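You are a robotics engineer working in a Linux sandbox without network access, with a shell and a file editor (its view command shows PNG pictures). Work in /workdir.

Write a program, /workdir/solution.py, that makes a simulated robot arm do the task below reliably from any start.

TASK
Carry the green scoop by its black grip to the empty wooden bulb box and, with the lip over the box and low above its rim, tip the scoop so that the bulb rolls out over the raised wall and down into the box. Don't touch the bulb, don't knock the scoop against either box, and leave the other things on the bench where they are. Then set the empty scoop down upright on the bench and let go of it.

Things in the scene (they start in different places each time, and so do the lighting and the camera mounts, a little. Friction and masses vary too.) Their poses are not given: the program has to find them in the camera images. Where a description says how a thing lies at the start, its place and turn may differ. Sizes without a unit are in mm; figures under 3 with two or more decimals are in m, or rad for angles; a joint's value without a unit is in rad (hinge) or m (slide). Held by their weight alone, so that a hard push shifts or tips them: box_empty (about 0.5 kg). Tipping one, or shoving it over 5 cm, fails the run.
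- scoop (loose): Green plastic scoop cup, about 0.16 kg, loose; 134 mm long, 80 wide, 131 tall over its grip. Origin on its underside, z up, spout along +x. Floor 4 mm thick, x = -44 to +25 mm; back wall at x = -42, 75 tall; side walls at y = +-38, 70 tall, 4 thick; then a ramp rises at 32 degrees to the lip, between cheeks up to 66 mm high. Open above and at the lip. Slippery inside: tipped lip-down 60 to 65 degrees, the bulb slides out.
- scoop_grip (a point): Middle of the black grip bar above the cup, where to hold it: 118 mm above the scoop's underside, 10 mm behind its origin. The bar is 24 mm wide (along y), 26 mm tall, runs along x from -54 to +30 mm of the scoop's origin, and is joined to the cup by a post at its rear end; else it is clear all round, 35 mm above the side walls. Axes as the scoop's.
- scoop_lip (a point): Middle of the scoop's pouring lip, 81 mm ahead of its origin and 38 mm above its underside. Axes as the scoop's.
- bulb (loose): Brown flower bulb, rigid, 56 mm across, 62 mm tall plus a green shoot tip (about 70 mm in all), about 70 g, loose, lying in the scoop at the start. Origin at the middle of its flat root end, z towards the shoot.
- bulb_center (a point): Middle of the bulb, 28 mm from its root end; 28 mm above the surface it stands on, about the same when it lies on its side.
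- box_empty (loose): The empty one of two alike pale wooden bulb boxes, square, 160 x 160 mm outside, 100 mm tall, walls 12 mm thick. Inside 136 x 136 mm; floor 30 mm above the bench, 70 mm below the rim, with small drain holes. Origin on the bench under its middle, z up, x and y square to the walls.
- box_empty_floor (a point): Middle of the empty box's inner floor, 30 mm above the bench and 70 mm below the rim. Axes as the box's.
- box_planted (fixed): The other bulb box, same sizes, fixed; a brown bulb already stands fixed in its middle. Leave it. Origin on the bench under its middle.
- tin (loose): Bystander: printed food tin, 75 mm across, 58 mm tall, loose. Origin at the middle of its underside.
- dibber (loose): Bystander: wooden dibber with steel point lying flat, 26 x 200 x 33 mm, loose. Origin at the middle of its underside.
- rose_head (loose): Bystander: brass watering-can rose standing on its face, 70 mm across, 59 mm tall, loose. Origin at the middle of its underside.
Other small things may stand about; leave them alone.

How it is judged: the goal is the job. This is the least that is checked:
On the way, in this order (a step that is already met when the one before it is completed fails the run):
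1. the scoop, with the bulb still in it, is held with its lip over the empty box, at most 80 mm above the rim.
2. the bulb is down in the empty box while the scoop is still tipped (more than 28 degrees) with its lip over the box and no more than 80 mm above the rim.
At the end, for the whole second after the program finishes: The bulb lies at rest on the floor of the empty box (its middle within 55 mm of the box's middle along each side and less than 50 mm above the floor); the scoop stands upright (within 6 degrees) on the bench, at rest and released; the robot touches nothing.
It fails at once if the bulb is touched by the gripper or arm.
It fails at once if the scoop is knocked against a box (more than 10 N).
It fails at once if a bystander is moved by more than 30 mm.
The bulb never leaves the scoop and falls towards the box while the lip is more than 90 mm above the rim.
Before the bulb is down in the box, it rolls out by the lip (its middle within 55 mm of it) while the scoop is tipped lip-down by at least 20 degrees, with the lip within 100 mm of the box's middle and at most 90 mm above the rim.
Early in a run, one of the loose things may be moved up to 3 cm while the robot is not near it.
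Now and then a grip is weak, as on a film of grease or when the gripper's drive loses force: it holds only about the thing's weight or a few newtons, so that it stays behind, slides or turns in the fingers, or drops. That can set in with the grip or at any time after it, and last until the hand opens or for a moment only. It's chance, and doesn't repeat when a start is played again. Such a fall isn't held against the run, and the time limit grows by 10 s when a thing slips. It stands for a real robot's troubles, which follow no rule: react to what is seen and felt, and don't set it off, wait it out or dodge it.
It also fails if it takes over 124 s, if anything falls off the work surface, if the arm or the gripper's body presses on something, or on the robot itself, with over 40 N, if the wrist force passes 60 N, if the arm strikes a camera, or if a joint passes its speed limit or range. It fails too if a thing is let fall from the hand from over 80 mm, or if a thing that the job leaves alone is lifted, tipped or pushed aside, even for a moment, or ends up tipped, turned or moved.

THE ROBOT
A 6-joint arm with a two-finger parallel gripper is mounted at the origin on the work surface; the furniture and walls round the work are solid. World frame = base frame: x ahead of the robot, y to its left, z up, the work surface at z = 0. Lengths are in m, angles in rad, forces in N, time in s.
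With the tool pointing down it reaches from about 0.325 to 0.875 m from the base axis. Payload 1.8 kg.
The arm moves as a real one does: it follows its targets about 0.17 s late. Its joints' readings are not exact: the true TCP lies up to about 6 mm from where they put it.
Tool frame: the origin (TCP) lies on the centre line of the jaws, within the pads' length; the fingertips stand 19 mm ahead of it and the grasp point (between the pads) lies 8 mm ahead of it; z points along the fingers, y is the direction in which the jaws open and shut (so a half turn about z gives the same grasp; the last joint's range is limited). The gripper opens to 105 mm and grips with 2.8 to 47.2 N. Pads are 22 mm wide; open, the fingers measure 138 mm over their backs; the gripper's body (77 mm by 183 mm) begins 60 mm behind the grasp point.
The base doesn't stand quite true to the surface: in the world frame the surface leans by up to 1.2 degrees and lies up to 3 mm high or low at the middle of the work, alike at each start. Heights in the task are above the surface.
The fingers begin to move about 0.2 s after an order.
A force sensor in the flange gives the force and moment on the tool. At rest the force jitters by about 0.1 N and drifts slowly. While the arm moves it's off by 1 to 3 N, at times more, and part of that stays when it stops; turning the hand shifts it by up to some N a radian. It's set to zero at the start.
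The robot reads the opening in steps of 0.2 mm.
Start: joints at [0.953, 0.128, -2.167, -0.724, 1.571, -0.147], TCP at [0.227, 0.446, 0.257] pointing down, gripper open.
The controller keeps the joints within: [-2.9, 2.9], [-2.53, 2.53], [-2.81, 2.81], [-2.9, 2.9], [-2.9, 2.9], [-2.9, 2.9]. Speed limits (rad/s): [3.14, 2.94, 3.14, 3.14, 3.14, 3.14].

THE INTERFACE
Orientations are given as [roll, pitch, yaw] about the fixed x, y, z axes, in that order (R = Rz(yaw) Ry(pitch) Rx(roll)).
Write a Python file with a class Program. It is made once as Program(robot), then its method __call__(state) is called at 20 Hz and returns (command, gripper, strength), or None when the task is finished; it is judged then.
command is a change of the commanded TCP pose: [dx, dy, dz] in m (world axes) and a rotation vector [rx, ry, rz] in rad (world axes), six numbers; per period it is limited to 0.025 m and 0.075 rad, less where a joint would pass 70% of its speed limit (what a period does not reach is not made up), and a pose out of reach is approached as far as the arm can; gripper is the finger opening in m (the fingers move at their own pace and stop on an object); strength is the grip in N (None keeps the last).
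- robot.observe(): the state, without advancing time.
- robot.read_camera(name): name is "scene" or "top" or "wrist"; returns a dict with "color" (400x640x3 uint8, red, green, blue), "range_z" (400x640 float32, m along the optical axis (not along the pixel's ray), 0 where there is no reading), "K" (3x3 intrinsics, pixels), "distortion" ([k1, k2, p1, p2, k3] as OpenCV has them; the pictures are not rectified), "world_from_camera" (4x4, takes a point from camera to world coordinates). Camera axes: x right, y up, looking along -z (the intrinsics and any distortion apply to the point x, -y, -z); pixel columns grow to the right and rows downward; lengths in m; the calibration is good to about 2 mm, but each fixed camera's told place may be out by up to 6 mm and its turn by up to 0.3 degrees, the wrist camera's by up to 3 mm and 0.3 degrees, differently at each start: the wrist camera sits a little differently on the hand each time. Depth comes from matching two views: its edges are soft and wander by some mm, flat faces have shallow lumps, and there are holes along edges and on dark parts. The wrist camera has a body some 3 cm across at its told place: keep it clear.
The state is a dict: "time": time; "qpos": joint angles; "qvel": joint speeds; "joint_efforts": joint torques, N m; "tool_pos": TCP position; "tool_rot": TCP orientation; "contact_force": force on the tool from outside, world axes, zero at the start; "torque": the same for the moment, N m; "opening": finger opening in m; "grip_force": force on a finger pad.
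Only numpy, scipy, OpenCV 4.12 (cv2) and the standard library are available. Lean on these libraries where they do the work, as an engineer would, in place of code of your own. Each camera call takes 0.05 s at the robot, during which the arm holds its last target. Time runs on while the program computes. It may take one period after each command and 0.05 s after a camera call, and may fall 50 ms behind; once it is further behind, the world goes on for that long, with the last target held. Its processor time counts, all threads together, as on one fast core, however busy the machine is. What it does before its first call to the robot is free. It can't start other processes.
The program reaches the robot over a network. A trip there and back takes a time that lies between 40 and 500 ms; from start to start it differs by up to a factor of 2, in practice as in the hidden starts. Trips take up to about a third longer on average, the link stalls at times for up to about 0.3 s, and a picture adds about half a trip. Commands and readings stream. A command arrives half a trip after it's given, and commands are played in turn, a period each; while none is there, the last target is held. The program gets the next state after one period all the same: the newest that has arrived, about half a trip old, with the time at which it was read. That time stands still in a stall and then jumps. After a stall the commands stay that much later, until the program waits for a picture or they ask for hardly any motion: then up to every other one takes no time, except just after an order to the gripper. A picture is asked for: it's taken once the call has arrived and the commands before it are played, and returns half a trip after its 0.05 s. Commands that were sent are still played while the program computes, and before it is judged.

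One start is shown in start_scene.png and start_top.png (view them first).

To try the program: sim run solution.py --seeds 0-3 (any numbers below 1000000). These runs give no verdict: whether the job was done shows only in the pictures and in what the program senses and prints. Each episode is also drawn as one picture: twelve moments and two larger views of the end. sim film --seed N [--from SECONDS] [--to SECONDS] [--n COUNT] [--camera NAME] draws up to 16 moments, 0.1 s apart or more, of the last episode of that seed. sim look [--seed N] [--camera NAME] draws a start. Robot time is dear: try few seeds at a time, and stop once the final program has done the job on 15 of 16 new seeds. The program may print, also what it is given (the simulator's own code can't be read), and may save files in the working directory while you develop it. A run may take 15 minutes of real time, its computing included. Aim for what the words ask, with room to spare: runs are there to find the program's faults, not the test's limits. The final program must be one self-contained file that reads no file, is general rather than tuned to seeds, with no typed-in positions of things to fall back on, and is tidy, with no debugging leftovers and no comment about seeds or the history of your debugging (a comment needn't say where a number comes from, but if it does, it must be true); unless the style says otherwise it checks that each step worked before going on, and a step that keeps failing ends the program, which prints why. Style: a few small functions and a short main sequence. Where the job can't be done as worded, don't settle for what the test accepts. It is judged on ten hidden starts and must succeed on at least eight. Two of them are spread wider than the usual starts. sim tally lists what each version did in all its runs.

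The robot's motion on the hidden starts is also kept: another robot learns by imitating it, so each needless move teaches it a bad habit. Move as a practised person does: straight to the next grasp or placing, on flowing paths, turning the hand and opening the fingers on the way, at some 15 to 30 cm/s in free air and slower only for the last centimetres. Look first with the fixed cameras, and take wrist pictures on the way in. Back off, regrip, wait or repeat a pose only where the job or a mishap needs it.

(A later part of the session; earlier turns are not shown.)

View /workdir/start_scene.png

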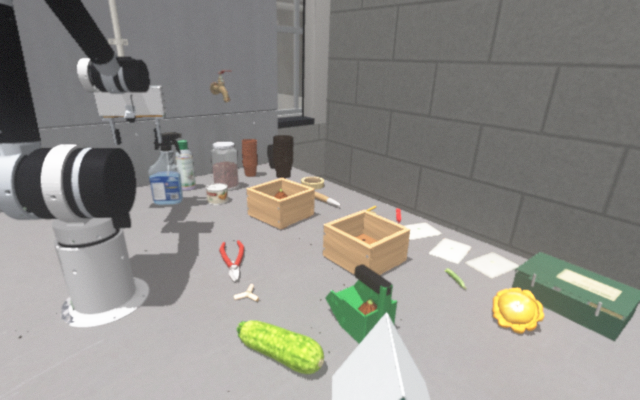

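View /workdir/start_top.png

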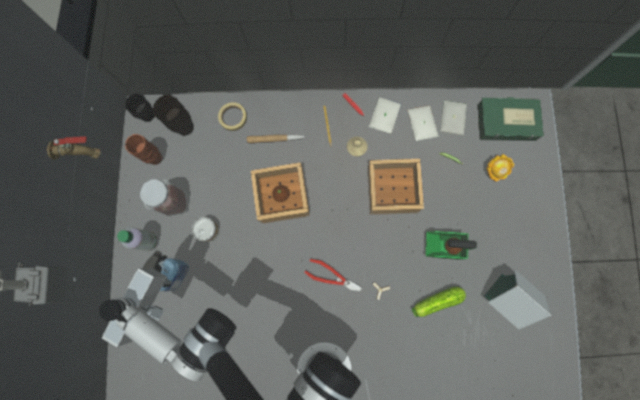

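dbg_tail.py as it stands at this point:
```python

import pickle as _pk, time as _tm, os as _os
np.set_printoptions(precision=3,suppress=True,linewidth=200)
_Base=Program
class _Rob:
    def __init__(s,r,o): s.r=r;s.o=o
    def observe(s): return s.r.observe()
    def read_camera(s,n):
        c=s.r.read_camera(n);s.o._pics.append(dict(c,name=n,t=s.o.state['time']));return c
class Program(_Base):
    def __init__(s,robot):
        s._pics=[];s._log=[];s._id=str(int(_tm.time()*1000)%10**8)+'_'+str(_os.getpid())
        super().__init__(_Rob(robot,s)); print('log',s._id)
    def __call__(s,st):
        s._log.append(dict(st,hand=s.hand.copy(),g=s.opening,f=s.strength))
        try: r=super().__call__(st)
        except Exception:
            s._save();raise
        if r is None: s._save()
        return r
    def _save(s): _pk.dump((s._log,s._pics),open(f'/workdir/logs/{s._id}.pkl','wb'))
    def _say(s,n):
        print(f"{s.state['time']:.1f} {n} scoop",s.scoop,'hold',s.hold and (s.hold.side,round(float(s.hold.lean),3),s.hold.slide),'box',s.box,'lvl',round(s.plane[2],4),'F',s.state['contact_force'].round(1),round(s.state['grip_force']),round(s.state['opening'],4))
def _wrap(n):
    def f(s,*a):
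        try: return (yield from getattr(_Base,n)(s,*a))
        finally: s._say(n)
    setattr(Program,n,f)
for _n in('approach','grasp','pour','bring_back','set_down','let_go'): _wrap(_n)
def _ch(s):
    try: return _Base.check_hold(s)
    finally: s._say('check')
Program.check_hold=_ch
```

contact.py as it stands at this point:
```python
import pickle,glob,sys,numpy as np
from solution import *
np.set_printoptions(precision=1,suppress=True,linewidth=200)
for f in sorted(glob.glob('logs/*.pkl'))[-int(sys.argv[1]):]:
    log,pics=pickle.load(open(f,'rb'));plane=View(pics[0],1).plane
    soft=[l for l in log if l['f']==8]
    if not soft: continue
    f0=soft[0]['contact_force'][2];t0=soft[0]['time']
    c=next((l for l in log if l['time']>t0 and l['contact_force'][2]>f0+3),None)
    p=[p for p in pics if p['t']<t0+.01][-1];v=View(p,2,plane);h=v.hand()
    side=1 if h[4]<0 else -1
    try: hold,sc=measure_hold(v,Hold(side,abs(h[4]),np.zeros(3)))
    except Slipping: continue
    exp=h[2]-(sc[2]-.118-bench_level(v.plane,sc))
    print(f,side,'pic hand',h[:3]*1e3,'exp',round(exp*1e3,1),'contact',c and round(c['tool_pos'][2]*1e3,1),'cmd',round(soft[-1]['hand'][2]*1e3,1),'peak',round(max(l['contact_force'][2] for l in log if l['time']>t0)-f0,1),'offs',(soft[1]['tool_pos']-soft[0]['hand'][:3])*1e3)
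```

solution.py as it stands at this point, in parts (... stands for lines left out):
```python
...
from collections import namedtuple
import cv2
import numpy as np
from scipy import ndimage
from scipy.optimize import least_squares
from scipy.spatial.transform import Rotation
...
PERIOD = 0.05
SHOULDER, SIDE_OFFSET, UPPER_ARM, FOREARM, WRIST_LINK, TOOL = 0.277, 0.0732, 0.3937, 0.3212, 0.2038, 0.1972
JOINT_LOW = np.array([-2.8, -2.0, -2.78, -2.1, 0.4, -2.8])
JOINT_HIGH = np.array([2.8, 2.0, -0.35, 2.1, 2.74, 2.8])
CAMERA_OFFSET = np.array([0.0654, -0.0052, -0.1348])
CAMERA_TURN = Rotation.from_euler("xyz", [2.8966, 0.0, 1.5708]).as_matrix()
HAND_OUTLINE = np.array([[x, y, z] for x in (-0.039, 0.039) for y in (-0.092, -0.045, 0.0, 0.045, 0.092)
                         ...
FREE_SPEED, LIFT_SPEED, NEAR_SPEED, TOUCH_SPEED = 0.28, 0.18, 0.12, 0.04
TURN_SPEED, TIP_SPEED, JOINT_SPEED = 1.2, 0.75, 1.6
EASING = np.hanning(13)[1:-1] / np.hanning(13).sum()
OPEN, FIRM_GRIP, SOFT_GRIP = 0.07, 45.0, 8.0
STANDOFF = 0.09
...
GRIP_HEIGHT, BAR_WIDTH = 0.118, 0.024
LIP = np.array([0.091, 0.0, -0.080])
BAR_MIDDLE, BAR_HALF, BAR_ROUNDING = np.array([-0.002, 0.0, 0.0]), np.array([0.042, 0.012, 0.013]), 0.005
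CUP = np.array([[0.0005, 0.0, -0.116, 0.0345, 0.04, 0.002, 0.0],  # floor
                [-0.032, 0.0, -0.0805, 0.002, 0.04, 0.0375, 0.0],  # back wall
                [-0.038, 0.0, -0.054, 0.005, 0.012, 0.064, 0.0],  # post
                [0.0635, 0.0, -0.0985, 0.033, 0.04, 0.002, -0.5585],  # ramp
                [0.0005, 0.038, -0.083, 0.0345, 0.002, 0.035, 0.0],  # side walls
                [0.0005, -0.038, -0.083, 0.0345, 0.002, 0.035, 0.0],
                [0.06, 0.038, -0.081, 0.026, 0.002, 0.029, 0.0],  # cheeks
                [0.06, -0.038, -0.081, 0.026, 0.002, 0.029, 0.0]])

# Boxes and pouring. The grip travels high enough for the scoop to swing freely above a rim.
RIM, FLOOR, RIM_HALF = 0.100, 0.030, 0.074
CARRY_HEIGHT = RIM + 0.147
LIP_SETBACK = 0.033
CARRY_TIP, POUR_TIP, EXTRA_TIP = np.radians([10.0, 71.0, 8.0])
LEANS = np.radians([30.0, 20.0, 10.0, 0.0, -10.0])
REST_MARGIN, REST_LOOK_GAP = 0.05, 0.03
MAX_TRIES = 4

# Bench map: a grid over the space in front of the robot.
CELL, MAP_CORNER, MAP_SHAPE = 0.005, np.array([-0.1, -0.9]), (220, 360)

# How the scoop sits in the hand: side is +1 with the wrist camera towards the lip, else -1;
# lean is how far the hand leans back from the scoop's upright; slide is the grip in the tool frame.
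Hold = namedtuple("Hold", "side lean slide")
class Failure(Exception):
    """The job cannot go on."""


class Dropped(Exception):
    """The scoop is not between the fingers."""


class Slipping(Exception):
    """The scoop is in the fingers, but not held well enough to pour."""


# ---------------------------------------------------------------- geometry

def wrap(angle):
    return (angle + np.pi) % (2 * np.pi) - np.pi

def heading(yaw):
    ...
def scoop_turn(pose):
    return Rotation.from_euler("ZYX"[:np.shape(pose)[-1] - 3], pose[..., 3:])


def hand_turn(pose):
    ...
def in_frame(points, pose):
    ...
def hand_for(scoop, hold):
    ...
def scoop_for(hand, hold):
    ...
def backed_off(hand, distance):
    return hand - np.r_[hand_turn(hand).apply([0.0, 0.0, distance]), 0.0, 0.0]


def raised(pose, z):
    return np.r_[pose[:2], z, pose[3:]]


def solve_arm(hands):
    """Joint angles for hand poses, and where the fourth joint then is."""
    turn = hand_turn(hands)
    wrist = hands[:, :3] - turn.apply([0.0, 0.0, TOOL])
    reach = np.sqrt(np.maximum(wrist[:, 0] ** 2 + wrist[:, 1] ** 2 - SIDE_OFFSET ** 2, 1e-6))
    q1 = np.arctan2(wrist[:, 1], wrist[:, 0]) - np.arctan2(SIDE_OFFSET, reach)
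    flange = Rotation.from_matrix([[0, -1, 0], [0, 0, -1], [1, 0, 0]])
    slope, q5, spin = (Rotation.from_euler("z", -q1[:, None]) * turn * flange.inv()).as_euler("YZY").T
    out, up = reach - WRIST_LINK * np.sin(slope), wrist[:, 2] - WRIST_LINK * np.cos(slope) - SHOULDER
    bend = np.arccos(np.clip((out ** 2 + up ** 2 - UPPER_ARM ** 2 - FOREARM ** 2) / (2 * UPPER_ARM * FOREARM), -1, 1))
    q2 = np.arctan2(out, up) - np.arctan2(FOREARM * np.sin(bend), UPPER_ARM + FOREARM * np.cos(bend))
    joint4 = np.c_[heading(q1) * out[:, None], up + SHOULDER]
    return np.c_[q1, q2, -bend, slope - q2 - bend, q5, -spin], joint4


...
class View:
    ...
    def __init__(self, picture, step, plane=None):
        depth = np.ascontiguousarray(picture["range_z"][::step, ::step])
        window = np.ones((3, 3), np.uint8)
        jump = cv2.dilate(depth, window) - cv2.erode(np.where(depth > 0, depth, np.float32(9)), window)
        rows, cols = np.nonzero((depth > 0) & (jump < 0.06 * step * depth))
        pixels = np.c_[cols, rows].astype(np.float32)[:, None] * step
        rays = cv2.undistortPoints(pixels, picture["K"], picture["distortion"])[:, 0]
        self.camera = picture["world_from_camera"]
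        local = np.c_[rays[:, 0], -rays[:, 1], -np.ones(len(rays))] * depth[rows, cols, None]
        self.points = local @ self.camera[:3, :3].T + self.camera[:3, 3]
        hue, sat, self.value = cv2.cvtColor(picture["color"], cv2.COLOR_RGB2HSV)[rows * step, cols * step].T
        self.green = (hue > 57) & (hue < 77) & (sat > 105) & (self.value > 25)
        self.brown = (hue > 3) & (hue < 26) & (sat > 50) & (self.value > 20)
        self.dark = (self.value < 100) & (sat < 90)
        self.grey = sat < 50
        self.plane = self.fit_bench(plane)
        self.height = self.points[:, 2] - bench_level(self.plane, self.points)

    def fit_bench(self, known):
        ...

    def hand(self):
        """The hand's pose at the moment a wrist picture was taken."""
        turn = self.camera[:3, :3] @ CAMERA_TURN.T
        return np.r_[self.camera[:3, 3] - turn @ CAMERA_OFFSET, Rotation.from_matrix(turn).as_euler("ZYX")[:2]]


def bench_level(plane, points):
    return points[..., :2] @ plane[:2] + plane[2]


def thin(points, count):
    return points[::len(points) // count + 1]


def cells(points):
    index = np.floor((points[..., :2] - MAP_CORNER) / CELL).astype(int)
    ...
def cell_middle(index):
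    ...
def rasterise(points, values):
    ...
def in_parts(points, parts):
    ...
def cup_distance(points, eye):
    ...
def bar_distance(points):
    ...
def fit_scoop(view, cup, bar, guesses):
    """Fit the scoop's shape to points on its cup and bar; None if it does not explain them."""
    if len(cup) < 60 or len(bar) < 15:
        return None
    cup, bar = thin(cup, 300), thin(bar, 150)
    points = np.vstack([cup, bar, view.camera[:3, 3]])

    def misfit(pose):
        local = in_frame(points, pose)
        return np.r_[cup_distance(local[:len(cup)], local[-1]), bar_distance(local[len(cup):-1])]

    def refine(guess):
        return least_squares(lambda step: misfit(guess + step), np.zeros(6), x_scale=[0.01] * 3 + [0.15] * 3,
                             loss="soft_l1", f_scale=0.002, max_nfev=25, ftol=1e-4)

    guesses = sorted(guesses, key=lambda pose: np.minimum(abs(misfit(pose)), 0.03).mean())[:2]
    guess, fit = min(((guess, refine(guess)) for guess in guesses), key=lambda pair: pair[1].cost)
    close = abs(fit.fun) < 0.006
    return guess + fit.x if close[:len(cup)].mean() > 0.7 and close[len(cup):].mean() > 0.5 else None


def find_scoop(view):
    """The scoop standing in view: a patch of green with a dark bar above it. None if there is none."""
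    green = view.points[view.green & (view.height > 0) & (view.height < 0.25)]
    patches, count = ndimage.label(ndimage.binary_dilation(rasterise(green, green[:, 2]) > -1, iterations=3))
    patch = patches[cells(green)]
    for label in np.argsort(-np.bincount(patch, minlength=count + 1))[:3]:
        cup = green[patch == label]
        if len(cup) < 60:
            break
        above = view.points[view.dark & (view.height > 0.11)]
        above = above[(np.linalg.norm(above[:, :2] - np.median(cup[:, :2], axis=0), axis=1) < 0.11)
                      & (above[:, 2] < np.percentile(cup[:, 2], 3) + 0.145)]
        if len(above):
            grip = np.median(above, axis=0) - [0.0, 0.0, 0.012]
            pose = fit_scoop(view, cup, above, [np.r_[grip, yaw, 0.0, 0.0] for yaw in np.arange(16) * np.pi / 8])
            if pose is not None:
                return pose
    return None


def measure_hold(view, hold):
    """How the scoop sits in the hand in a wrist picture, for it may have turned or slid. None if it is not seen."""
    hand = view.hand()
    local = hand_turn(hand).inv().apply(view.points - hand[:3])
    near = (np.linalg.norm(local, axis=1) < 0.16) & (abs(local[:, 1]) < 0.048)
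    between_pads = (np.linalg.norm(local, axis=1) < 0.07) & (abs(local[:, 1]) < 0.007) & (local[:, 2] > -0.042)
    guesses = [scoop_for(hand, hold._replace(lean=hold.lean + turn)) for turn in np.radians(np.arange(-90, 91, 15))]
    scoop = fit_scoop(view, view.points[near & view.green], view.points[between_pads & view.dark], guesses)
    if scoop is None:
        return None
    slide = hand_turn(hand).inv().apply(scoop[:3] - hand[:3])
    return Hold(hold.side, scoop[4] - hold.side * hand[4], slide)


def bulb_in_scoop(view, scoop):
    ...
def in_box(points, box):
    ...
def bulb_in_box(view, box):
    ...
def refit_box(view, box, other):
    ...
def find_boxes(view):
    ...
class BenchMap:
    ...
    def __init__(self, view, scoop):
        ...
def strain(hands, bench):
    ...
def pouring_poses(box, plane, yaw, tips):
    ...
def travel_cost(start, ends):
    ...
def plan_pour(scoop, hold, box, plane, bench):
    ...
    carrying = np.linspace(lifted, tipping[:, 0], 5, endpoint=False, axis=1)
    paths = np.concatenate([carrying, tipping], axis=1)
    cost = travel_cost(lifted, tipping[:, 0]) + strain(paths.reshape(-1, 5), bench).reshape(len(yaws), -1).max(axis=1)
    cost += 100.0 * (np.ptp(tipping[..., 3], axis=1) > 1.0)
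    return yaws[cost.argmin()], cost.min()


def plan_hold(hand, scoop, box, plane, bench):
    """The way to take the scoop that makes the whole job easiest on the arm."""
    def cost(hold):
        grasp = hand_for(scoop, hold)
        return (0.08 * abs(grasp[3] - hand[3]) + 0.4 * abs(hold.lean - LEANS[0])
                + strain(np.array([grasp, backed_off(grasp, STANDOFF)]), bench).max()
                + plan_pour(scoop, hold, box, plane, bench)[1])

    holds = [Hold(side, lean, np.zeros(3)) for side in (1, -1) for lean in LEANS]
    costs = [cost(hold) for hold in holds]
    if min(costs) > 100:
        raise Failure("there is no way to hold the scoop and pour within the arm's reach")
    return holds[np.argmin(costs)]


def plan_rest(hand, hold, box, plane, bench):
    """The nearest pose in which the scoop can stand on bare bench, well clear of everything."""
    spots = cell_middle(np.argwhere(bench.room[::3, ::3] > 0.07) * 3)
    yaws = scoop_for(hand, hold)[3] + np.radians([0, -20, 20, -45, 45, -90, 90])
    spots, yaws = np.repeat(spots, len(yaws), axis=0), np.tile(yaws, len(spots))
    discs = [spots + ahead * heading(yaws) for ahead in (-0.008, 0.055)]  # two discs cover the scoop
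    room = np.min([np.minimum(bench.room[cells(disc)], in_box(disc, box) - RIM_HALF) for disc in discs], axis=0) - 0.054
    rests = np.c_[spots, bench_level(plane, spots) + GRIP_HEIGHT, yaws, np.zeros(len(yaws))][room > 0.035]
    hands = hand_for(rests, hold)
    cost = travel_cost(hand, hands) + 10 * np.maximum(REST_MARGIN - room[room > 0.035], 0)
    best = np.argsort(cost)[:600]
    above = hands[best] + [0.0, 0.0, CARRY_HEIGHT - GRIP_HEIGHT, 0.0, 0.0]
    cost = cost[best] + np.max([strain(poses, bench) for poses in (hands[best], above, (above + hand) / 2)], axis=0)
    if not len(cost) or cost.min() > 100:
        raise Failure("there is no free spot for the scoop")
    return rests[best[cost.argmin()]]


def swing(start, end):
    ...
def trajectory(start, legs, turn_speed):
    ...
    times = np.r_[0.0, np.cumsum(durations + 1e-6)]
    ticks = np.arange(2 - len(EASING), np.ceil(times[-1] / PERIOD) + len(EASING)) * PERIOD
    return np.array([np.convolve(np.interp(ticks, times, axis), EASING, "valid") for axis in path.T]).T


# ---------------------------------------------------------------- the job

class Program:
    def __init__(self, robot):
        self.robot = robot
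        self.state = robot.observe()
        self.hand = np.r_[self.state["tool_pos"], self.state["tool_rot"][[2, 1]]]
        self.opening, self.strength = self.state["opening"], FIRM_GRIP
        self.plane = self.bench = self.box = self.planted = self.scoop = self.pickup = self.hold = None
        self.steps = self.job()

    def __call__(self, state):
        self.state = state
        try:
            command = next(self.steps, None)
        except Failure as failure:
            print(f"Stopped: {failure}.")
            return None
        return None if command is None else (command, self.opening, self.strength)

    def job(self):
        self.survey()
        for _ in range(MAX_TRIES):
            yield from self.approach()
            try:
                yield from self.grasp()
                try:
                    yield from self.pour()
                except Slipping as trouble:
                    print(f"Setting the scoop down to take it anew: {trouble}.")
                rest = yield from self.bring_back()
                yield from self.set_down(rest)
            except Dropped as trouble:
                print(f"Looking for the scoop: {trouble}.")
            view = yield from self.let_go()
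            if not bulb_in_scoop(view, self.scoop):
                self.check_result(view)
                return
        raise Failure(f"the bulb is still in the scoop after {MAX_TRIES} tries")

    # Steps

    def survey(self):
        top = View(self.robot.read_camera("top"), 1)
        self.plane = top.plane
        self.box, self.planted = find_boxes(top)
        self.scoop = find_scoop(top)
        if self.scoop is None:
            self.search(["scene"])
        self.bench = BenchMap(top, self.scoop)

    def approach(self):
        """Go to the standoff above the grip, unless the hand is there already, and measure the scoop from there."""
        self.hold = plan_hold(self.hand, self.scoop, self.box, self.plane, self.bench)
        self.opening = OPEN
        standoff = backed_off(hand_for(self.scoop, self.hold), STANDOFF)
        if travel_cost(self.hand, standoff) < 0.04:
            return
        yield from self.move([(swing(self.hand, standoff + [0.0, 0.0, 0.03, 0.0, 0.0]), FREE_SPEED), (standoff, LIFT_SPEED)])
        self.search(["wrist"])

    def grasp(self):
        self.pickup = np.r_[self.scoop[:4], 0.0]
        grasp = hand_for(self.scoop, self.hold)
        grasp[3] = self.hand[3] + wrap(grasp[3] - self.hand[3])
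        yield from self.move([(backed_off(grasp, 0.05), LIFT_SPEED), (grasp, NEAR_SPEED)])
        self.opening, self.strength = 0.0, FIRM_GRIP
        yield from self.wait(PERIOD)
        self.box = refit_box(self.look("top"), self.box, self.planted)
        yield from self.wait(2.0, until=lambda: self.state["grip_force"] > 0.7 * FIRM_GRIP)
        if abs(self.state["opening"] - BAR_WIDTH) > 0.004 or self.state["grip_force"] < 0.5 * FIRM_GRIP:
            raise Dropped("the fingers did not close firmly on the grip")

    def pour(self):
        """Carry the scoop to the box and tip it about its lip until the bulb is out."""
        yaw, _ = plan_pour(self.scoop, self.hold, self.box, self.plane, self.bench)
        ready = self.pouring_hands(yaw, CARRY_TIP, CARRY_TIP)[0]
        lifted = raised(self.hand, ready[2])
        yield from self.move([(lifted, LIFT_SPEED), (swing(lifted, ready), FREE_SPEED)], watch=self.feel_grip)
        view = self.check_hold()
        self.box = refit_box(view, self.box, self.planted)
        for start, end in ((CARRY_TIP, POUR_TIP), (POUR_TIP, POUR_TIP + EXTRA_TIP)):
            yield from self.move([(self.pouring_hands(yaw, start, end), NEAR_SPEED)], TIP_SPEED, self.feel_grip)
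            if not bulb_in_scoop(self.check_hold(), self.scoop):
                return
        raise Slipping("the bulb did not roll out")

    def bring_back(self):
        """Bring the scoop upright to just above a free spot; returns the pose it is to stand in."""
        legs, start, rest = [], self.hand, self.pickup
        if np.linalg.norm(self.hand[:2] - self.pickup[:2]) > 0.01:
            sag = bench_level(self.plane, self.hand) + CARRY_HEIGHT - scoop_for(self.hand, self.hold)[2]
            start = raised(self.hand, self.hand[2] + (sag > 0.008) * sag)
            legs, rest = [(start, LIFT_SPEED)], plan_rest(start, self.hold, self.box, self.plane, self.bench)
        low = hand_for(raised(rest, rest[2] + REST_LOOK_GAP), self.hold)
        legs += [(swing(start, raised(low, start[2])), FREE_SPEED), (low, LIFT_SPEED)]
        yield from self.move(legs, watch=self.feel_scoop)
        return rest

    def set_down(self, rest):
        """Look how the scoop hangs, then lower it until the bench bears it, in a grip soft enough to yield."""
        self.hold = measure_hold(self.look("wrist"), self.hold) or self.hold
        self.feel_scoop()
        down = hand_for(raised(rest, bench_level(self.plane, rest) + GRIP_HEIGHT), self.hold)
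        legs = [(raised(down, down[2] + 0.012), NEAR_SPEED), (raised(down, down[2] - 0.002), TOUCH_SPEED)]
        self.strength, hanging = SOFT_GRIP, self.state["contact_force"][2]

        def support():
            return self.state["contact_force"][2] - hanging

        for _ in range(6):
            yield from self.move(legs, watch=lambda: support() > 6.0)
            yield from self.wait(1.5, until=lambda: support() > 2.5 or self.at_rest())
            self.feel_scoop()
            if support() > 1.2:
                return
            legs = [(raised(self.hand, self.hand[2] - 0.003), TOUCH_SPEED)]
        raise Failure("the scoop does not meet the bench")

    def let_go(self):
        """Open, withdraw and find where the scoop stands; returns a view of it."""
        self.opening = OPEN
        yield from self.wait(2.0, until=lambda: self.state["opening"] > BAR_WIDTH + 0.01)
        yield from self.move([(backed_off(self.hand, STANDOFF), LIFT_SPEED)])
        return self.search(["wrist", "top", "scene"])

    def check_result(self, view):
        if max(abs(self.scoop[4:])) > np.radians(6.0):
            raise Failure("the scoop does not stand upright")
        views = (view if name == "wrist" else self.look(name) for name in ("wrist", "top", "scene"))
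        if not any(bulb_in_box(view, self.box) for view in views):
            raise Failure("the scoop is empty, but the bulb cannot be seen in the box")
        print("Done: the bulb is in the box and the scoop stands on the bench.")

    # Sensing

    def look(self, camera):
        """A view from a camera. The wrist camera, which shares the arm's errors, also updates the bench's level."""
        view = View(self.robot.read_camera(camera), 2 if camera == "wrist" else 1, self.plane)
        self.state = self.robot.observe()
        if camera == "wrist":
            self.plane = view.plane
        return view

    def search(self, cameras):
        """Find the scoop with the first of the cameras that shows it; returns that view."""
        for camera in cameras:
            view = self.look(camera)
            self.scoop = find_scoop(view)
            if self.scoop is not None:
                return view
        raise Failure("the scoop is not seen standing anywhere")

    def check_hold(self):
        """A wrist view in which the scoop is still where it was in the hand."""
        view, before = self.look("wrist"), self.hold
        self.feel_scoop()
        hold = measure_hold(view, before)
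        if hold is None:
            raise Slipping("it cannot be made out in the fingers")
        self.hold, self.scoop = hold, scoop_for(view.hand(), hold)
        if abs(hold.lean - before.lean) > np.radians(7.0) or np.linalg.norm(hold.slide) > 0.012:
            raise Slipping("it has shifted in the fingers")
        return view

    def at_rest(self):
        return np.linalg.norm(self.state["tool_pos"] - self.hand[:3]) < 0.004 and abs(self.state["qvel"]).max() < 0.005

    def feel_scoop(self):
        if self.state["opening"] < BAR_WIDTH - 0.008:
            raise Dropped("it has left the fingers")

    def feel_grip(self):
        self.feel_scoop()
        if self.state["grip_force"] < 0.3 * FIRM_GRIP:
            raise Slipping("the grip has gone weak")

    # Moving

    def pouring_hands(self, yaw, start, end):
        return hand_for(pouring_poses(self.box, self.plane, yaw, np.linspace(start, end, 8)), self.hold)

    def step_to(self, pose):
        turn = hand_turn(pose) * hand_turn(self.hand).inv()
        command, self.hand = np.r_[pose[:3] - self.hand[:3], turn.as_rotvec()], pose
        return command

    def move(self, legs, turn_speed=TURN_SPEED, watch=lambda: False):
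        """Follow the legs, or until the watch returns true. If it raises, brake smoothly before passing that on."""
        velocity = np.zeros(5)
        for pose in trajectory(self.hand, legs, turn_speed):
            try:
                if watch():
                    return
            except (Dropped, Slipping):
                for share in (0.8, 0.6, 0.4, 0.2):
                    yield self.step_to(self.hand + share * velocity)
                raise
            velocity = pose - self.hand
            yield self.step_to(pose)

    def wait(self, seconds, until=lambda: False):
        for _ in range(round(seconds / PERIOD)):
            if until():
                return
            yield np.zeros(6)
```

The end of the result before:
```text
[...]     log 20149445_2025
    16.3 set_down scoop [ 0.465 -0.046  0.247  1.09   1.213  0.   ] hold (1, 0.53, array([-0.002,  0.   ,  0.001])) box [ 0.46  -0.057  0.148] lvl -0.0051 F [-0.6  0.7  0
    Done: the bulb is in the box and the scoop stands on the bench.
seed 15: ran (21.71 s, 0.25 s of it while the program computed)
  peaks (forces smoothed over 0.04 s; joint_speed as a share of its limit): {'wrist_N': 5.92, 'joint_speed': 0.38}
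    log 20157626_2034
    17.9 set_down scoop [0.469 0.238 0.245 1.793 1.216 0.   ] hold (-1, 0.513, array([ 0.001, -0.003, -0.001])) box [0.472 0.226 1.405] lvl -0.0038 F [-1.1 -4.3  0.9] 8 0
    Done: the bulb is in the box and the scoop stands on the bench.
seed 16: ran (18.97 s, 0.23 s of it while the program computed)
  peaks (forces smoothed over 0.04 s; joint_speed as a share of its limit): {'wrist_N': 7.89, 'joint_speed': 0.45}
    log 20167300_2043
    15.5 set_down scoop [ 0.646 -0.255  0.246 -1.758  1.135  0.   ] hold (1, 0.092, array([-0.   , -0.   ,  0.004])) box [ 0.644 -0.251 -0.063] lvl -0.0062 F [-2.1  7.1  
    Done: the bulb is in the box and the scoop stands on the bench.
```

```bash
cd /workdir; python3 - <<'E'
s=open('solution.py').read()
def rep(a,b):
    global s
    assert a in s,a
    s=s.replace(a,b)
rep('''    return Rotation.from_euler("ZYX"[:np.shape(pose)[-1] - 3], pose[..., 3:])''','''    return Rotation.from_euler("ZXY", pose[[3, 5, 4]])''')
rep("REST_MARGIN, REST_LOOK_GAP = 0.05, 0.03\nMAX_TRIES = 4","REST_MARGIN, REST_LOOK_GAP = 0.05, 0.04\nMAX_TRIES = 5")
rep('''class Slipping(Exception):
    """The scoop is in the fingers, but not held well enough to pour."""
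''','''class Slipping(Exception):
    """The scoop is in the fingers, but not held well enough to pour."""
''')
rep('''def solve_arm(hands):''','''def toppled(scoop):
    return max(abs(scoop[4:])) > np.radians(20.0)


def stands(scoop, plane):
    return max(abs(scoop[4:])) < np.radians(4.0) and scoop[2] - bench_level(plane, scoop) < GRIP_HEIGHT + 0.005


def solve_arm(hands):''')
rep('''def bench_level(plane, points):
    return points[..., :2] @ plane[:2] + plane[2]


''','')
rep('''def toppled(''','''def bench_level(plane, points):
    return points[..., :2] @ plane[:2] + plane[2]


def toppled(''')
a=s.index("def find_scoop");b=s.index("def measure_hold")
s=s[:a]+'''def find_scoop(view):
    """The scoop in view, upright or not: a patch of green with a dark bar by it. None if there is none."""
    beyond_fingers = np.linalg.norm(view.points - view.camera[:3, 3], axis=1) > 0.185
    green = view.points[view.green & (view.height > 0) & (view.height < 0.25)]
    dark = view.points[view.dark & (view.height > 0.02) & beyond_fingers]
    patches, count = ndimage.label(ndimage.binary_dilation(rasterise(green, green[:, 2]) > -1, iterations=3))
    patch = patches[cells(green)]
    for label in np.argsort(-np.bincount(patch, minlength=count + 1))[:3]:
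        cup = green[patch == label]
        if len(cup) < 60:
            break
        bar = dark[abs(np.linalg.norm(dark - np.median(cup, axis=0), axis=1) - 0.09) < 0.04]
        if len(bar) < 15:
            continue
        grip = np.median(bar, axis=0) - [0.0, 0.0, 0.012]
        pose = fit_scoop(view, cup, bar, [np.r_[grip, yaw, pitch, 0.0] for yaw in np.arange(16) * np.pi / 8
                                          for pitch in np.radians([0, -45, 45, -90, 90])])
        if pose is not None:
            return pose
    return None


'''+s[b:]
rep("0.03).mean())[:2]","0.03).mean())[:3]")
a=s.index("def plan_hold");b=s.index("def plan_rest")
s=s[:a]+'''def plan_hold(hand, scoop, box, plane, bench):
    """The way to take the scoop that is easiest on the arm: for pouring, or for righting it if it has toppled."""
    leans = scoop[4] / 2 + np.radians([0.0, -15.0, 15.0]) if toppled(scoop) else LEANS
    righted = np.r_[scoop[:2], CARRY_HEIGHT, scoop[3], 0.0]

    def cost(hold):
        grasp = hand_for(scoop, hold)
        poses = np.array([grasp, backed_off(grasp, STANDOFF), hand_for(righted, hold)])
        pouring = 0.0 if toppled(scoop) else plan_pour(scoop, hold, box, plane, bench)[1]
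        return 0.08 * abs(grasp[3] - hand[3]) + 0.4 * abs(hold.lean - leans[0]) + strain(poses, bench).max() + pouring

    holds = [Hold(side, lean, np.zeros(3)) for side in (1, -1) for lean in leans]
    costs = [cost(hold) for hold in holds]
    if abs(scoop[5]) > np.radians(35.0) or min(costs) > 100:
        raise Failure("the scoop lies so that the hand cannot take its grip")
    return holds[np.argmin(costs)]


'''+s[b:]
a=s.index("class Program")
s=s[:a]+'''class Program:
    def __init__(self, robot):
        self.robot = robot
        self.state = robot.observe()
        self.hand = np.r_[self.state["tool_pos"], self.state["tool_rot"][[2, 1]]]  # as commanded
        self.velocity = np.zeros(5)
        self.opening, self.strength = self.state["opening"], FIRM_GRIP
        self.plane = self.bench = self.box = self.planted = self.scoop = self.pickup = self.hold = None
        self.steps = self.job()

    def __call__(self, state):
        self.state = state
        try:
            command = next(self.steps, None)
        except Failure as failure:
            print(f"Stopped: {failure}.")
            return None
        return None if command is None else (command, self.opening, self.strength)

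    def job(self):
        self.survey()
        for _ in range(MAX_TRIES):
            yield from self.approach()
            try:
                yield from self.grasp()
                if not toppled(self.scoop):
                    yield from self.pour()
                if not stands(self.scoop, self.plane):
                    rest = yield from self.bring_back()
                    yield from self.set_down(rest)
            except Dropped as trouble:
                print(f"Looking for the scoop: {trouble}.")
            view = yield from self.let_go()
            if stands(self.scoop, self.plane) and not bulb_in_scoop(view, self.scoop):
                self.confirm_bulb(view)
                return
        raise Failure(f"the scoop does not stand empty on the bench after {MAX_TRIES} tries")

    # Steps

    def survey(self):
        top = View(self.robot.read_camera("top"), 1)
        self.plane = top.plane
        self.box, self.planted = find_boxes(top)
        self.scoop = find_scoop(top)
        if self.scoop is None and self.search("scene") is None:
            raise Failure("the scoop is not in view")
        self.bench = BenchMap(top, self.scoop)

    def approach(self):
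        """Go to the standoff by the grip and return a wrist view of the scoop, unless the hand is there already."""
        self.hold = plan_hold(self.hand, self.scoop, self.box, self.plane, self.bench)
        self.opening = OPEN
        standoff = backed_off(hand_for(self.scoop, self.hold), STANDOFF)
        if np.linalg.norm((standoff - self.hand) * [1.0, 1.0, 1.0, 0.1, 0.1]) > 0.04:
            above = raised(standoff, standoff[2] + 0.03)
            yield from self.move([(swing(self.hand, above), FREE_SPEED), (standoff, LIFT_SPEED)])
            if self.search("wrist") is None:
                raise Failure("the scoop is not in front of the hand")

    def grasp(self):
        """Close on the grip; on a toppled scoop towards its free end, away from the bulb."""
        self.pickup = np.r_[self.scoop[:4], 0.0] if stands(self.scoop, self.plane) else None
        grasp = hand_for(self.scoop, self.hold)
        grasp[3] = self.hand[3] + wrap(grasp[3] - self.hand[3])
        grasp[:3] += scoop_turn(self.scoop).apply([0.018 * toppled(self.scoop), 0.0, 0.0])
        yield from self.move([(backed_off(grasp, 0.05), LIFT_SPEED), (grasp, NEAR_SPEED)])
        self.opening, self.strength = 0.0, FIRM_GRIP
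        yield from self.wait(PERIOD)
        self.box = refit_box(self.look("top"), self.box, self.planted)
        yield from self.wait(1.5, until=lambda: self.state["grip_force"] > 0.7 * FIRM_GRIP)
        if abs(self.state["opening"] - BAR_WIDTH) > 0.004 or self.grip_is_weak():
            raise Dropped("the fingers did not close firmly on the grip")

    def pour(self):
        """Carry the scoop to the box and tip it about its lip until the bulb is out; break off if it slips."""
        yaw, _ = plan_pour(self.scoop, self.hold, self.box, self.plane, self.bench)
        ready = self.pouring_hands(yaw, CARRY_TIP, CARRY_TIP)[0]
        lifted = raised(self.hand, ready[2])
        try:
            view = yield from self.carry([(lifted, LIFT_SPEED), (swing(lifted, ready), FREE_SPEED)], TURN_SPEED)
            self.box = refit_box(view, self.box, self.planted)
            for start, end in ((CARRY_TIP, POUR_TIP), (POUR_TIP, POUR_TIP + EXTRA_TIP)):
                view = yield from self.carry([(self.pouring_hands(yaw, start, end), NEAR_SPEED)], TIP_SPEED)
                if not bulb_in_scoop(view, self.scoop):
                    return
            print("The bulb did not roll out.")
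        except Slipping as trouble:
            print(f"Setting the scoop down to take it anew: {trouble}.")

    def bring_back(self):
        """Bring the scoop upright to just above a free spot; returns the pose it is to stand in."""
        legs, start, rest = [], self.hand, self.pickup
        if rest is None or np.linalg.norm(self.hand[:2] - rest[:2]) > 0.012:
            sag = bench_level(self.plane, self.hand) + CARRY_HEIGHT - scoop_for(self.hand, self.hold)[2]
            start = raised(self.hand, self.hand[2] + (sag > 0.008) * sag)
            legs, rest = [(start, LIFT_SPEED)], plan_rest(start, self.hold, self.box, self.plane, self.bench)
        low = hand_for(raised(rest, rest[2] + REST_LOOK_GAP), self.hold)
        legs += [(swing(start, raised(low, start[2])), FREE_SPEED), (raised(low, min(low[2], start[2])), LIFT_SPEED)]
        if (yield from self.move(legs, until=self.hand_is_empty)):
            yield from self.brake()
        self.look_in_hand()
        return rest

    def set_down(self, rest):
        """Lower the scoop until the bench bears it, in a grip soft enough to yield."""
        down = hand_for(raised(rest, bench_level(self.plane, rest) + GRIP_HEIGHT), self.hold)
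        legs = [(raised(down, min(down[2] + 0.012, self.hand[2])), NEAR_SPEED), (raised(down, down[2] - 0.002), TOUCH_SPEED)]
        self.strength, hanging = SOFT_GRIP, self.state["contact_force"][2]

        def support():
            return self.state["contact_force"][2] - hanging

        for _ in range(6):
            yield from self.move(legs, until=lambda: support() > 6.0 or self.hand_is_empty())
            yield from self.wait(1.5, until=lambda: support() > 2.5 or self.at_rest())
            if support() > 1.2 or self.hand_is_empty():
                return
            legs = [(raised(self.hand, self.hand[2] - 0.003), TOUCH_SPEED)]
        raise Failure("the scoop does not meet the bench")

    def let_go(self):
        """Open, withdraw and find the scoop, going after it if it has fallen out of view; returns a wrist view."""
        self.opening = OPEN
        yield from self.wait(1.5, until=lambda: self.state["opening"] > BAR_WIDTH + 0.01)
        yield from self.move([(backed_off(self.hand, STANDOFF), LIFT_SPEED)])
        view = self.search("wrist")
        if view is None and self.search("top", "scene") is not None:
            yield from self.approach()
            view = self.search("wrist")
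        if view is None:
            raise Failure("the scoop is lost from view")
        return view

    def confirm_bulb(self, wrist):
        if not (bulb_in_box(wrist, self.box) or any(bulb_in_box(self.look(name), self.box) for name in ("top", "scene"))):
            raise Failure("the scoop is empty, but the bulb cannot be seen in the box")
        print("Done: the bulb is in the box and the scoop stands on the bench.")

    # Sensing

    def look(self, camera):
        """A view from a camera. The wrist camera, which shares the arm's errors, also updates the bench's level."""
        view = View(self.robot.read_camera(camera), 2 if camera == "wrist" else 1, self.plane)
        self.state = self.robot.observe()
        if camera == "wrist":
            self.plane = view.plane
        return view

    def search(self, *cameras):
        """Find the scoop with the first of the cameras that shows it; returns that view, or None."""
        for camera in cameras:
            view = self.look(camera)
            self.scoop = find_scoop(view)
            if self.scoop is not None:
                return view
        return None

    def look_in_hand(self):
        """Measure how the scoop sits in the hand now; returns the wrist view."""
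        view = self.look("wrist")
        hold = measure_hold(view, self.hold)
        if self.hand_is_empty():
            raise Dropped("it has left the fingers")
        self.hold = hold or self.hold
        self.scoop = scoop_for(view.hand(), self.hold)
        return view

    def at_rest(self):
        return np.linalg.norm(self.state["tool_pos"] - self.hand[:3]) < 0.004 and abs(self.state["qvel"]).max() < 0.005

    def hand_is_empty(self):
        return self.state["opening"] < BAR_WIDTH - 0.008

    def grip_is_weak(self):
        return self.state["grip_force"] < 0.3 * FIRM_GRIP

    # Moving

    def pouring_hands(self, yaw, start, end):
        return hand_for(pouring_poses(self.box, self.plane, yaw, np.linspace(start, end, 8)), self.hold)

    def carry(self, legs, turn_speed):
        """Move the scoop, stopping if the grip weakens; returns a wrist view that shows it has not shifted."""
        before = self.hold
        weak = yield from self.move(legs, turn_speed, until=self.grip_is_weak)
        if weak:
            yield from self.brake()
        view = self.look_in_hand()
        if weak or self.grip_is_weak():
            raise Slipping("the grip went weak")
        if abs(self.hold.lean - before.lean) > np.radians(7.0) or np.linalg.norm(self.hold.slide) > 0.012:
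            raise Slipping("it has shifted in the fingers")
        return view

    def move(self, legs, turn_speed=TURN_SPEED, until=lambda: False):
        """Follow the legs; returns True if the condition cut the move short."""
        for pose in trajectory(self.hand, legs, turn_speed):
            if until():
                return True
            yield self.step_to(pose)
        return False

    def brake(self):
        for share in (0.8, 0.75, 0.67, 0.5):
            yield self.step_to(self.hand + share * self.velocity)

    def wait(self, seconds, until=lambda: False):
        for _ in range(round(seconds / PERIOD)):
            if until():
                return
            yield self.step_to(self.hand)

    def step_to(self, pose):
        turn = hand_turn(pose) * hand_turn(self.hand).inv()
        self.velocity, self.hand = pose - self.hand, pose
        return np.r_[self.velocity[:3], turn.as_rotvec()]
'''
rep('''"""Go to the standoff by the grip and return a wrist view of the scoop, unless the hand is there already."""''','''"""Go to the standoff by the grip and measure the scoop from there, unless the hand is there already."""''')
open('solution.py','w').write(s)
t=open('dbg_tail.py').read()
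t=t.replace("_Base.check_hold","_Base.look_in_hand").replace("Program.check_hold","Program.look_in_hand")
open('dbg_tail.py','w').write(t)
E
cat > replay.py <<'E'
import pickle,glob,sys,time,numpy as np
from solution import *
np.set_printoptions(precision=3,suppress=True,linewidth=200)
bad=0;n=0;T=[]
for f in sorted(glob.glob('logs/*.pkl')):
    log,pics=pickle.load(open(f,'rb'));top=View(pics[0],1);plane=top.plane
    t=time.process_time();a=find_scoop(top);T.append(time.process_time()-t)
    b=find_scoop(View(pics[1],2,plane))
    w=[p for p in pics if p['name']=='wrist'][-1];v=View(w,2,plane);c=find_scoop(v)
    if a is None or b is None or c is None or toppled(a) or abs(wrap(a[3]-b[3]))>.1 or not stands(c,v.plane) or not stands(b,View(pics[1],2,plane).plane):
        print(f,a,b,c)
        for p in pics[-3:]: print('    ',p['name'],find_scoop(View(p,2 if p['name']=='wrist' else 1,plane)))
print(np.mean(T))
E
OMP_NUM_THREADS=1 python3 replay.py
```

```text
logs/19484202_1362.pkl [ 0.403 -0.24   0.124  5.637 -0.02  -0.097] None [ 0.504 -0.297  0.116  5.658 -0.004  0.007]
     wrist None
     wrist [ 0.504 -0.297  0.116  5.658 -0.004  0.007]
     top None
logs/19966749_1820.pkl [ 0.367 -0.456  0.12   5.563 -0.021  0.033] [ 0.363 -0.452  0.115  5.579 -0.007  0.002] [ 0.266 -0.12   0.042 -0.444 -1.586 -0.334]
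     wrist [ 0.266 -0.12   0.042 -0.444 -1.586 -0.334]
     top [ 0.275 -0.123  0.042 -0.46  -1.868 -0.347]
     scene [ 0.268 -0.12   0.042  5.838 -1.568 -0.333]
logs/19986209_1843.pkl [ 0.393 -0.33   0.124  0.096 -0.037  0.023] [ 0.392 -0.321  0.118  0.1   -0.01   0.008] [ 0.253 -0.133  0.043  0.243 -1.578  0.021]
     wrist [ 0.253 -0.133  0.043  0.243 -1.578  0.021]
     top None
     scene [ 0.255 -0.132  0.04   0.24  -1.588 -0.011]
logs/20003298_1866.pkl [ 0.631 -0.281  0.123  2.006 -0.001  0.013] [ 0.63  -0.282  0.117  2.026 -0.01  -0.01 ] [ 0.563  0.198  0.136  1.906 -0.787  0.001]
     wrist None
     wrist None
     wrist [ 0.563  0.198  0.136  1.906 -0.787  0.001]
logs/20034800_1889.pkl [ 0.442 -0.372  0.12   1.835 -0.074  0.001] [ 0.436 -0.365  0.118  1.844 -0.01  -0.021] None
     wrist None
     wrist None
     wrist None
logs/20157626_2034.pkl None [ 0.564 -0.407  0.118  1.789 -0.009 -0.011] None
     wrist None
     wrist None
     wrist None
0.044300245000000016
```

```bash
cd /workdir; cat > t.py <<'E'
import pickle,glob,numpy as np,cv2
from solution import *
np.set_printoptions(precision=3,suppress=True,linewidth=200)
ims=[]
for f,i in (('19484202',1),('20157626',0),('20157626',-2)):
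    log,pics=pickle.load(open(glob.glob(f'logs/{f}*')[0],'rb'));plane=View(pics[0],1).plane
    p=pics[i];st=2 if p['name']=='wrist' else 1;v=View(p,st,plane)
    im=p['color'][...,::-1].copy()
    for m,c in((v.dark&(v.height>.02)&(v.height<.2),(0,0,255)),(v.green,(255,0,255))):
        L=(v.points[m]-v.camera[:3,3])@v.camera[:3,:3]*[1,-1,-1]
        uv=cv2.projectPoints(L,np.zeros(3),np.zeros(3),p['K'],p['distortion'])[0][:,0].round().astype(int)
        im[uv[:,1].clip(0,399),uv[:,0].clip(0,639)]=c
    ims.append(np.hstack([p['color'][...,::-1],im]))
cv2.imwrite('m.png',np.vstack(ims))
E
python3 t.py
```

View /workdir/m.png

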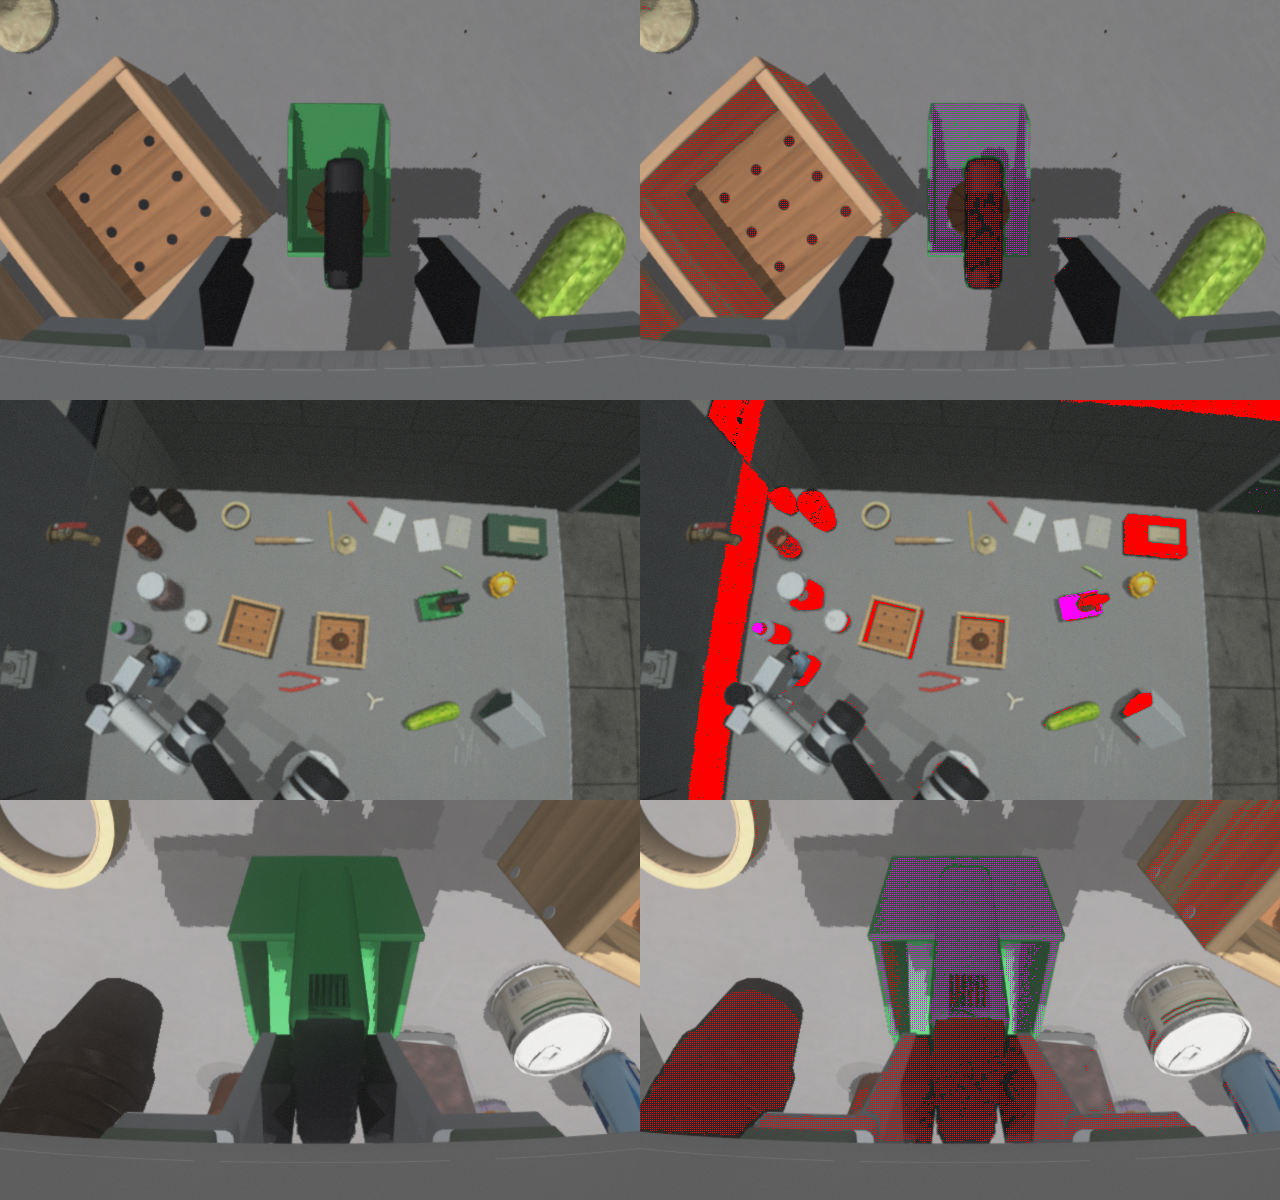

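```bash
cd /workdir; python3 - <<'E'
s=open('solution.py').read()
def rep(a,b):
    global s
    assert a in s,a
    s=s.replace(a,b)
rep("""        hue, sat, self.value = cv2.cvtColor(picture["color"], cv2.COLOR_RGB2HSV)[rows * step, cols * step].T
        self.green = (hue > 57) & (hue < 77) & (sat > 105) & (self.value > 25)
        self.brown = (hue > 3) & (hue < 26) & (sat > 50) & (self.value > 20)
        self.dark = (self.value < 100) & (sat < 90)
        self.grey = sat < 50
""","""        hue, sat, self.value = cv2.cvtColor(picture["color"], cv2.COLOR_RGB2HSV)[rows * step, cols * step].T
        self.grey = sat / 255 * self.value < 7 + 0.12 * self.value
        self.dark = self.grey & (self.value < 105)
        self.green = (hue > 55) & (hue < 80) & (sat > 75) & ~self.grey
        self.brown = (hue < 28) & ~self.grey
""")
a=s.index("def find_scoop");b=s.index("def measure_hold")
s=s[:a]+'''def find_scoop(view):
    """The scoop in view, upright or else toppled: a patch of green with a dark bar by it. None if there is none."""
    beyond_fingers = np.linalg.norm(view.points - view.camera[:3, 3], axis=1) > 0.185
    green = view.points[view.green & (view.height > 0) & (view.height < 0.25)]
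    patches, _ = ndimage.label(ndimage.binary_dilation(rasterise(green, green[:, 2]) > -1, iterations=2))
    patch = patches[cells(green)]
    cups = [green[patch == label] for label in np.argsort(-np.bincount(patch))[:4] if np.sum(patch == label) >= 60]
    for lowest_bar, pitches in ((0.11, [0]), (0.02, [-90, -45, 0, 45, 90])):
        dark = view.points[view.dark & beyond_fingers & (view.height > lowest_bar)]
        for cup in cups:
            bar = dark[np.linalg.norm(dark - np.median(cup, axis=0), axis=1) < 0.135]
            if len(bar) < 15:
                continue
            grip = np.median(bar, axis=0) - [0.0, 0.0, 0.012]
            pose = fit_scoop(view, cup, bar, [np.r_[grip, yaw, pitch, 0.0] for yaw in np.arange(16) * np.pi / 8
                                              for pitch in np.radians(pitches)])
            if pose is not None:
                return pose
    return None


'''+s[b:]
open('solution.py','w').write(s)
E
OMP_NUM_THREADS=1 python3 replay.py
cat > t2.py <<'E'
import pickle,glob,numpy as np,cv2
import solution as S
from solution import *
np.set_printoptions(precision=2,suppress=True,linewidth=200)
seen=set()
for f in sorted(glob.glob('logs/*.pkl')):
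    log,pics=pickle.load(open(f,'rb'));top=View(pics[0],1);k=tuple(pics[0]['world_from_camera'][:3,3].round(4))
    if k in seen: continue
    seen.add(k);out=[]
    for p,st in((pics[0],1),(pics[1],2)):
        v=View(p,st,top.plane);sc=find_scoop(v)
        hsv=cv2.cvtColor(p['color'],cv2.COLOR_RGB2HSV)
        L=in_frame(v.points,sc);cup=abs(cup_distance(L,in_frame(v.camera[:3,3][None],sc)[0]))<.004;bar=abs(bar_distance(L))<.003
        near=np.linalg.norm(L,axis=1)<.14
        g=v.green&near
        x,y,z=L[v.brown].T;fl=np.maximum(-0.114, LIP[2] - (LIP[0] - x) * np.tan(np.radians(32.0)))
        out+=[g.sum(),cup[g].mean().round(2),v.dark[bar].mean().round(2),int(np.median(v.value[bar])),np.sum((x > -0.03) & (x < LIP[0]) & (abs(y) < 0.033) & (z > fl + 0.008) & (z < -0.035))]
    b,pl=find_boxes(top)
    cnt=lambda box:np.sum((in_box(top.points, box) < 0.055) & (top.height > FLOOR + 0.025) & (top.height < RIM)& top.brown)
    r=(abs(in_box(top.points,b)-RIM_HALF)<.005)&(abs(top.height-RIM)<.01)
    print(f[5:13],*out,'|',cnt(b),cnt(pl),top.brown[r].mean().round(2),top.grey[abs(top.height)<.004].mean().round(2))
E
OMP_NUM_THREADS=1 python3 t2.py
```

```text
logs/19966749_1820.pkl [ 0.372 -0.451  0.121  5.578 -0.023 -0.086] [ 0.363 -0.452  0.115  5.579 -0.002  0.001] [ 0.266 -0.12   0.042 -0.444 -1.571 -0.33 ]
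     wrist [ 0.266 -0.12   0.042 -0.444 -1.571 -0.33 ]
     top [ 0.276 -0.122  0.046  5.826 -1.638 -0.332]
     scene [ 0.267 -0.12   0.043  5.838 -1.544 -0.33 ]
logs/19986209_1843.pkl [ 0.393 -0.331  0.124  0.08  -0.041  0.037] [ 0.392 -0.321  0.118  6.385 -0.008  0.005] [ 0.253 -0.132  0.043  0.244 -1.575  0.022]
     wrist [ 0.253 -0.132  0.043  0.244 -1.575  0.022]
     top None
     scene [ 0.255 -0.132  0.039  0.244 -1.594 -0.013]
logs/20003298_1866.pkl [ 0.626 -0.283  0.123  2.057  0.004 -0.108] [ 0.63  -0.282  0.117  2.025 -0.01  -0.014] [ 0.564  0.199  0.137  1.916 -0.772  0.002]
     wrist None
     wrist None
     wrist [ 0.564  0.199  0.137  1.916 -0.772  0.002]
logs/20034800_1889.pkl [ 0.442 -0.367  0.124  1.842  0.014  0.022] [ 0.437 -0.365  0.118  1.849 -0.01  -0.016] [0.301 0.153 0.043 3.272 1.598 0.011]
     wrist None
     wrist None
     wrist [0.301 0.153 0.043 3.272 1.598 0.011]
0.03638189527999996
19484146 738 0.73 0.73 37 132 2923 0.99 0.72 49 95 | 1 176 1.0 1.0
19484202 680 0.67 0.84 43 48 2440 0.99 1.0 30 162 | 0 192 1.0 1.0
19484336 731 0.64 0.73 39 95 2084 0.98 0.99 31 148 | 0 186 1.0 1.0
19600943 717 0.74 1.0 52 79 2834 0.99 0.71 34 94 | 0 220 0.98 1.0
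19601003 684 0.7 0.86 58 124 2110 0.98 0.99 56 138 | 0 186 1.0 1.0
19601075 686 0.7 0.78 43 132 2968 0.99 0.77 46 96 | 0 202 1.0 1.0
19601192 712 0.67 0.8 44 128 1911 0.99 0.95 49 180 | 0 196 1.0 1.0
19623940 758 0.68 0.87 39 97 2835 0.99 0.76 43 93 | 0 213 1.0 1.0
19625463 717 0.78 0.98 42 74 2865 0.99 0.81 39 81 | 0 198 0.84 1.0
20123446 586 0.71 0.85 52 57 2194 0.98 0.99 43 164 | 0 199 1.0 1.0
20123463 770 0.67 0.71 39 113 1822 0.98 0.97 43 130 | 0 214 1.0 1.0
20123520 660 0.62 0.75 52 51 2002 0.98 0.99 54 165 | 0 202 1.0 1.0
20123569 756 0.76 0.84 52 108 2027 0.98 0.98 48 158 | 0 175 1.0 1.0
20146255 780 0.78 0.98 57 114 2797 0.99 0.81 45 98 | 0 201 1.0 1.0
20149445 734 0.7 0.81 51 131 1779 0.99 0.99 52 144 | 0 212 1.0 1.0
20157626 698 0.74 0.98 65 87 2620 0.99 0.8 42 147 | 0 206 1.0 1.0
20167300 639 0.61 0.73 48 73 2398 0.97 0.99 48 143 | 4 187 1.0 1.0
```

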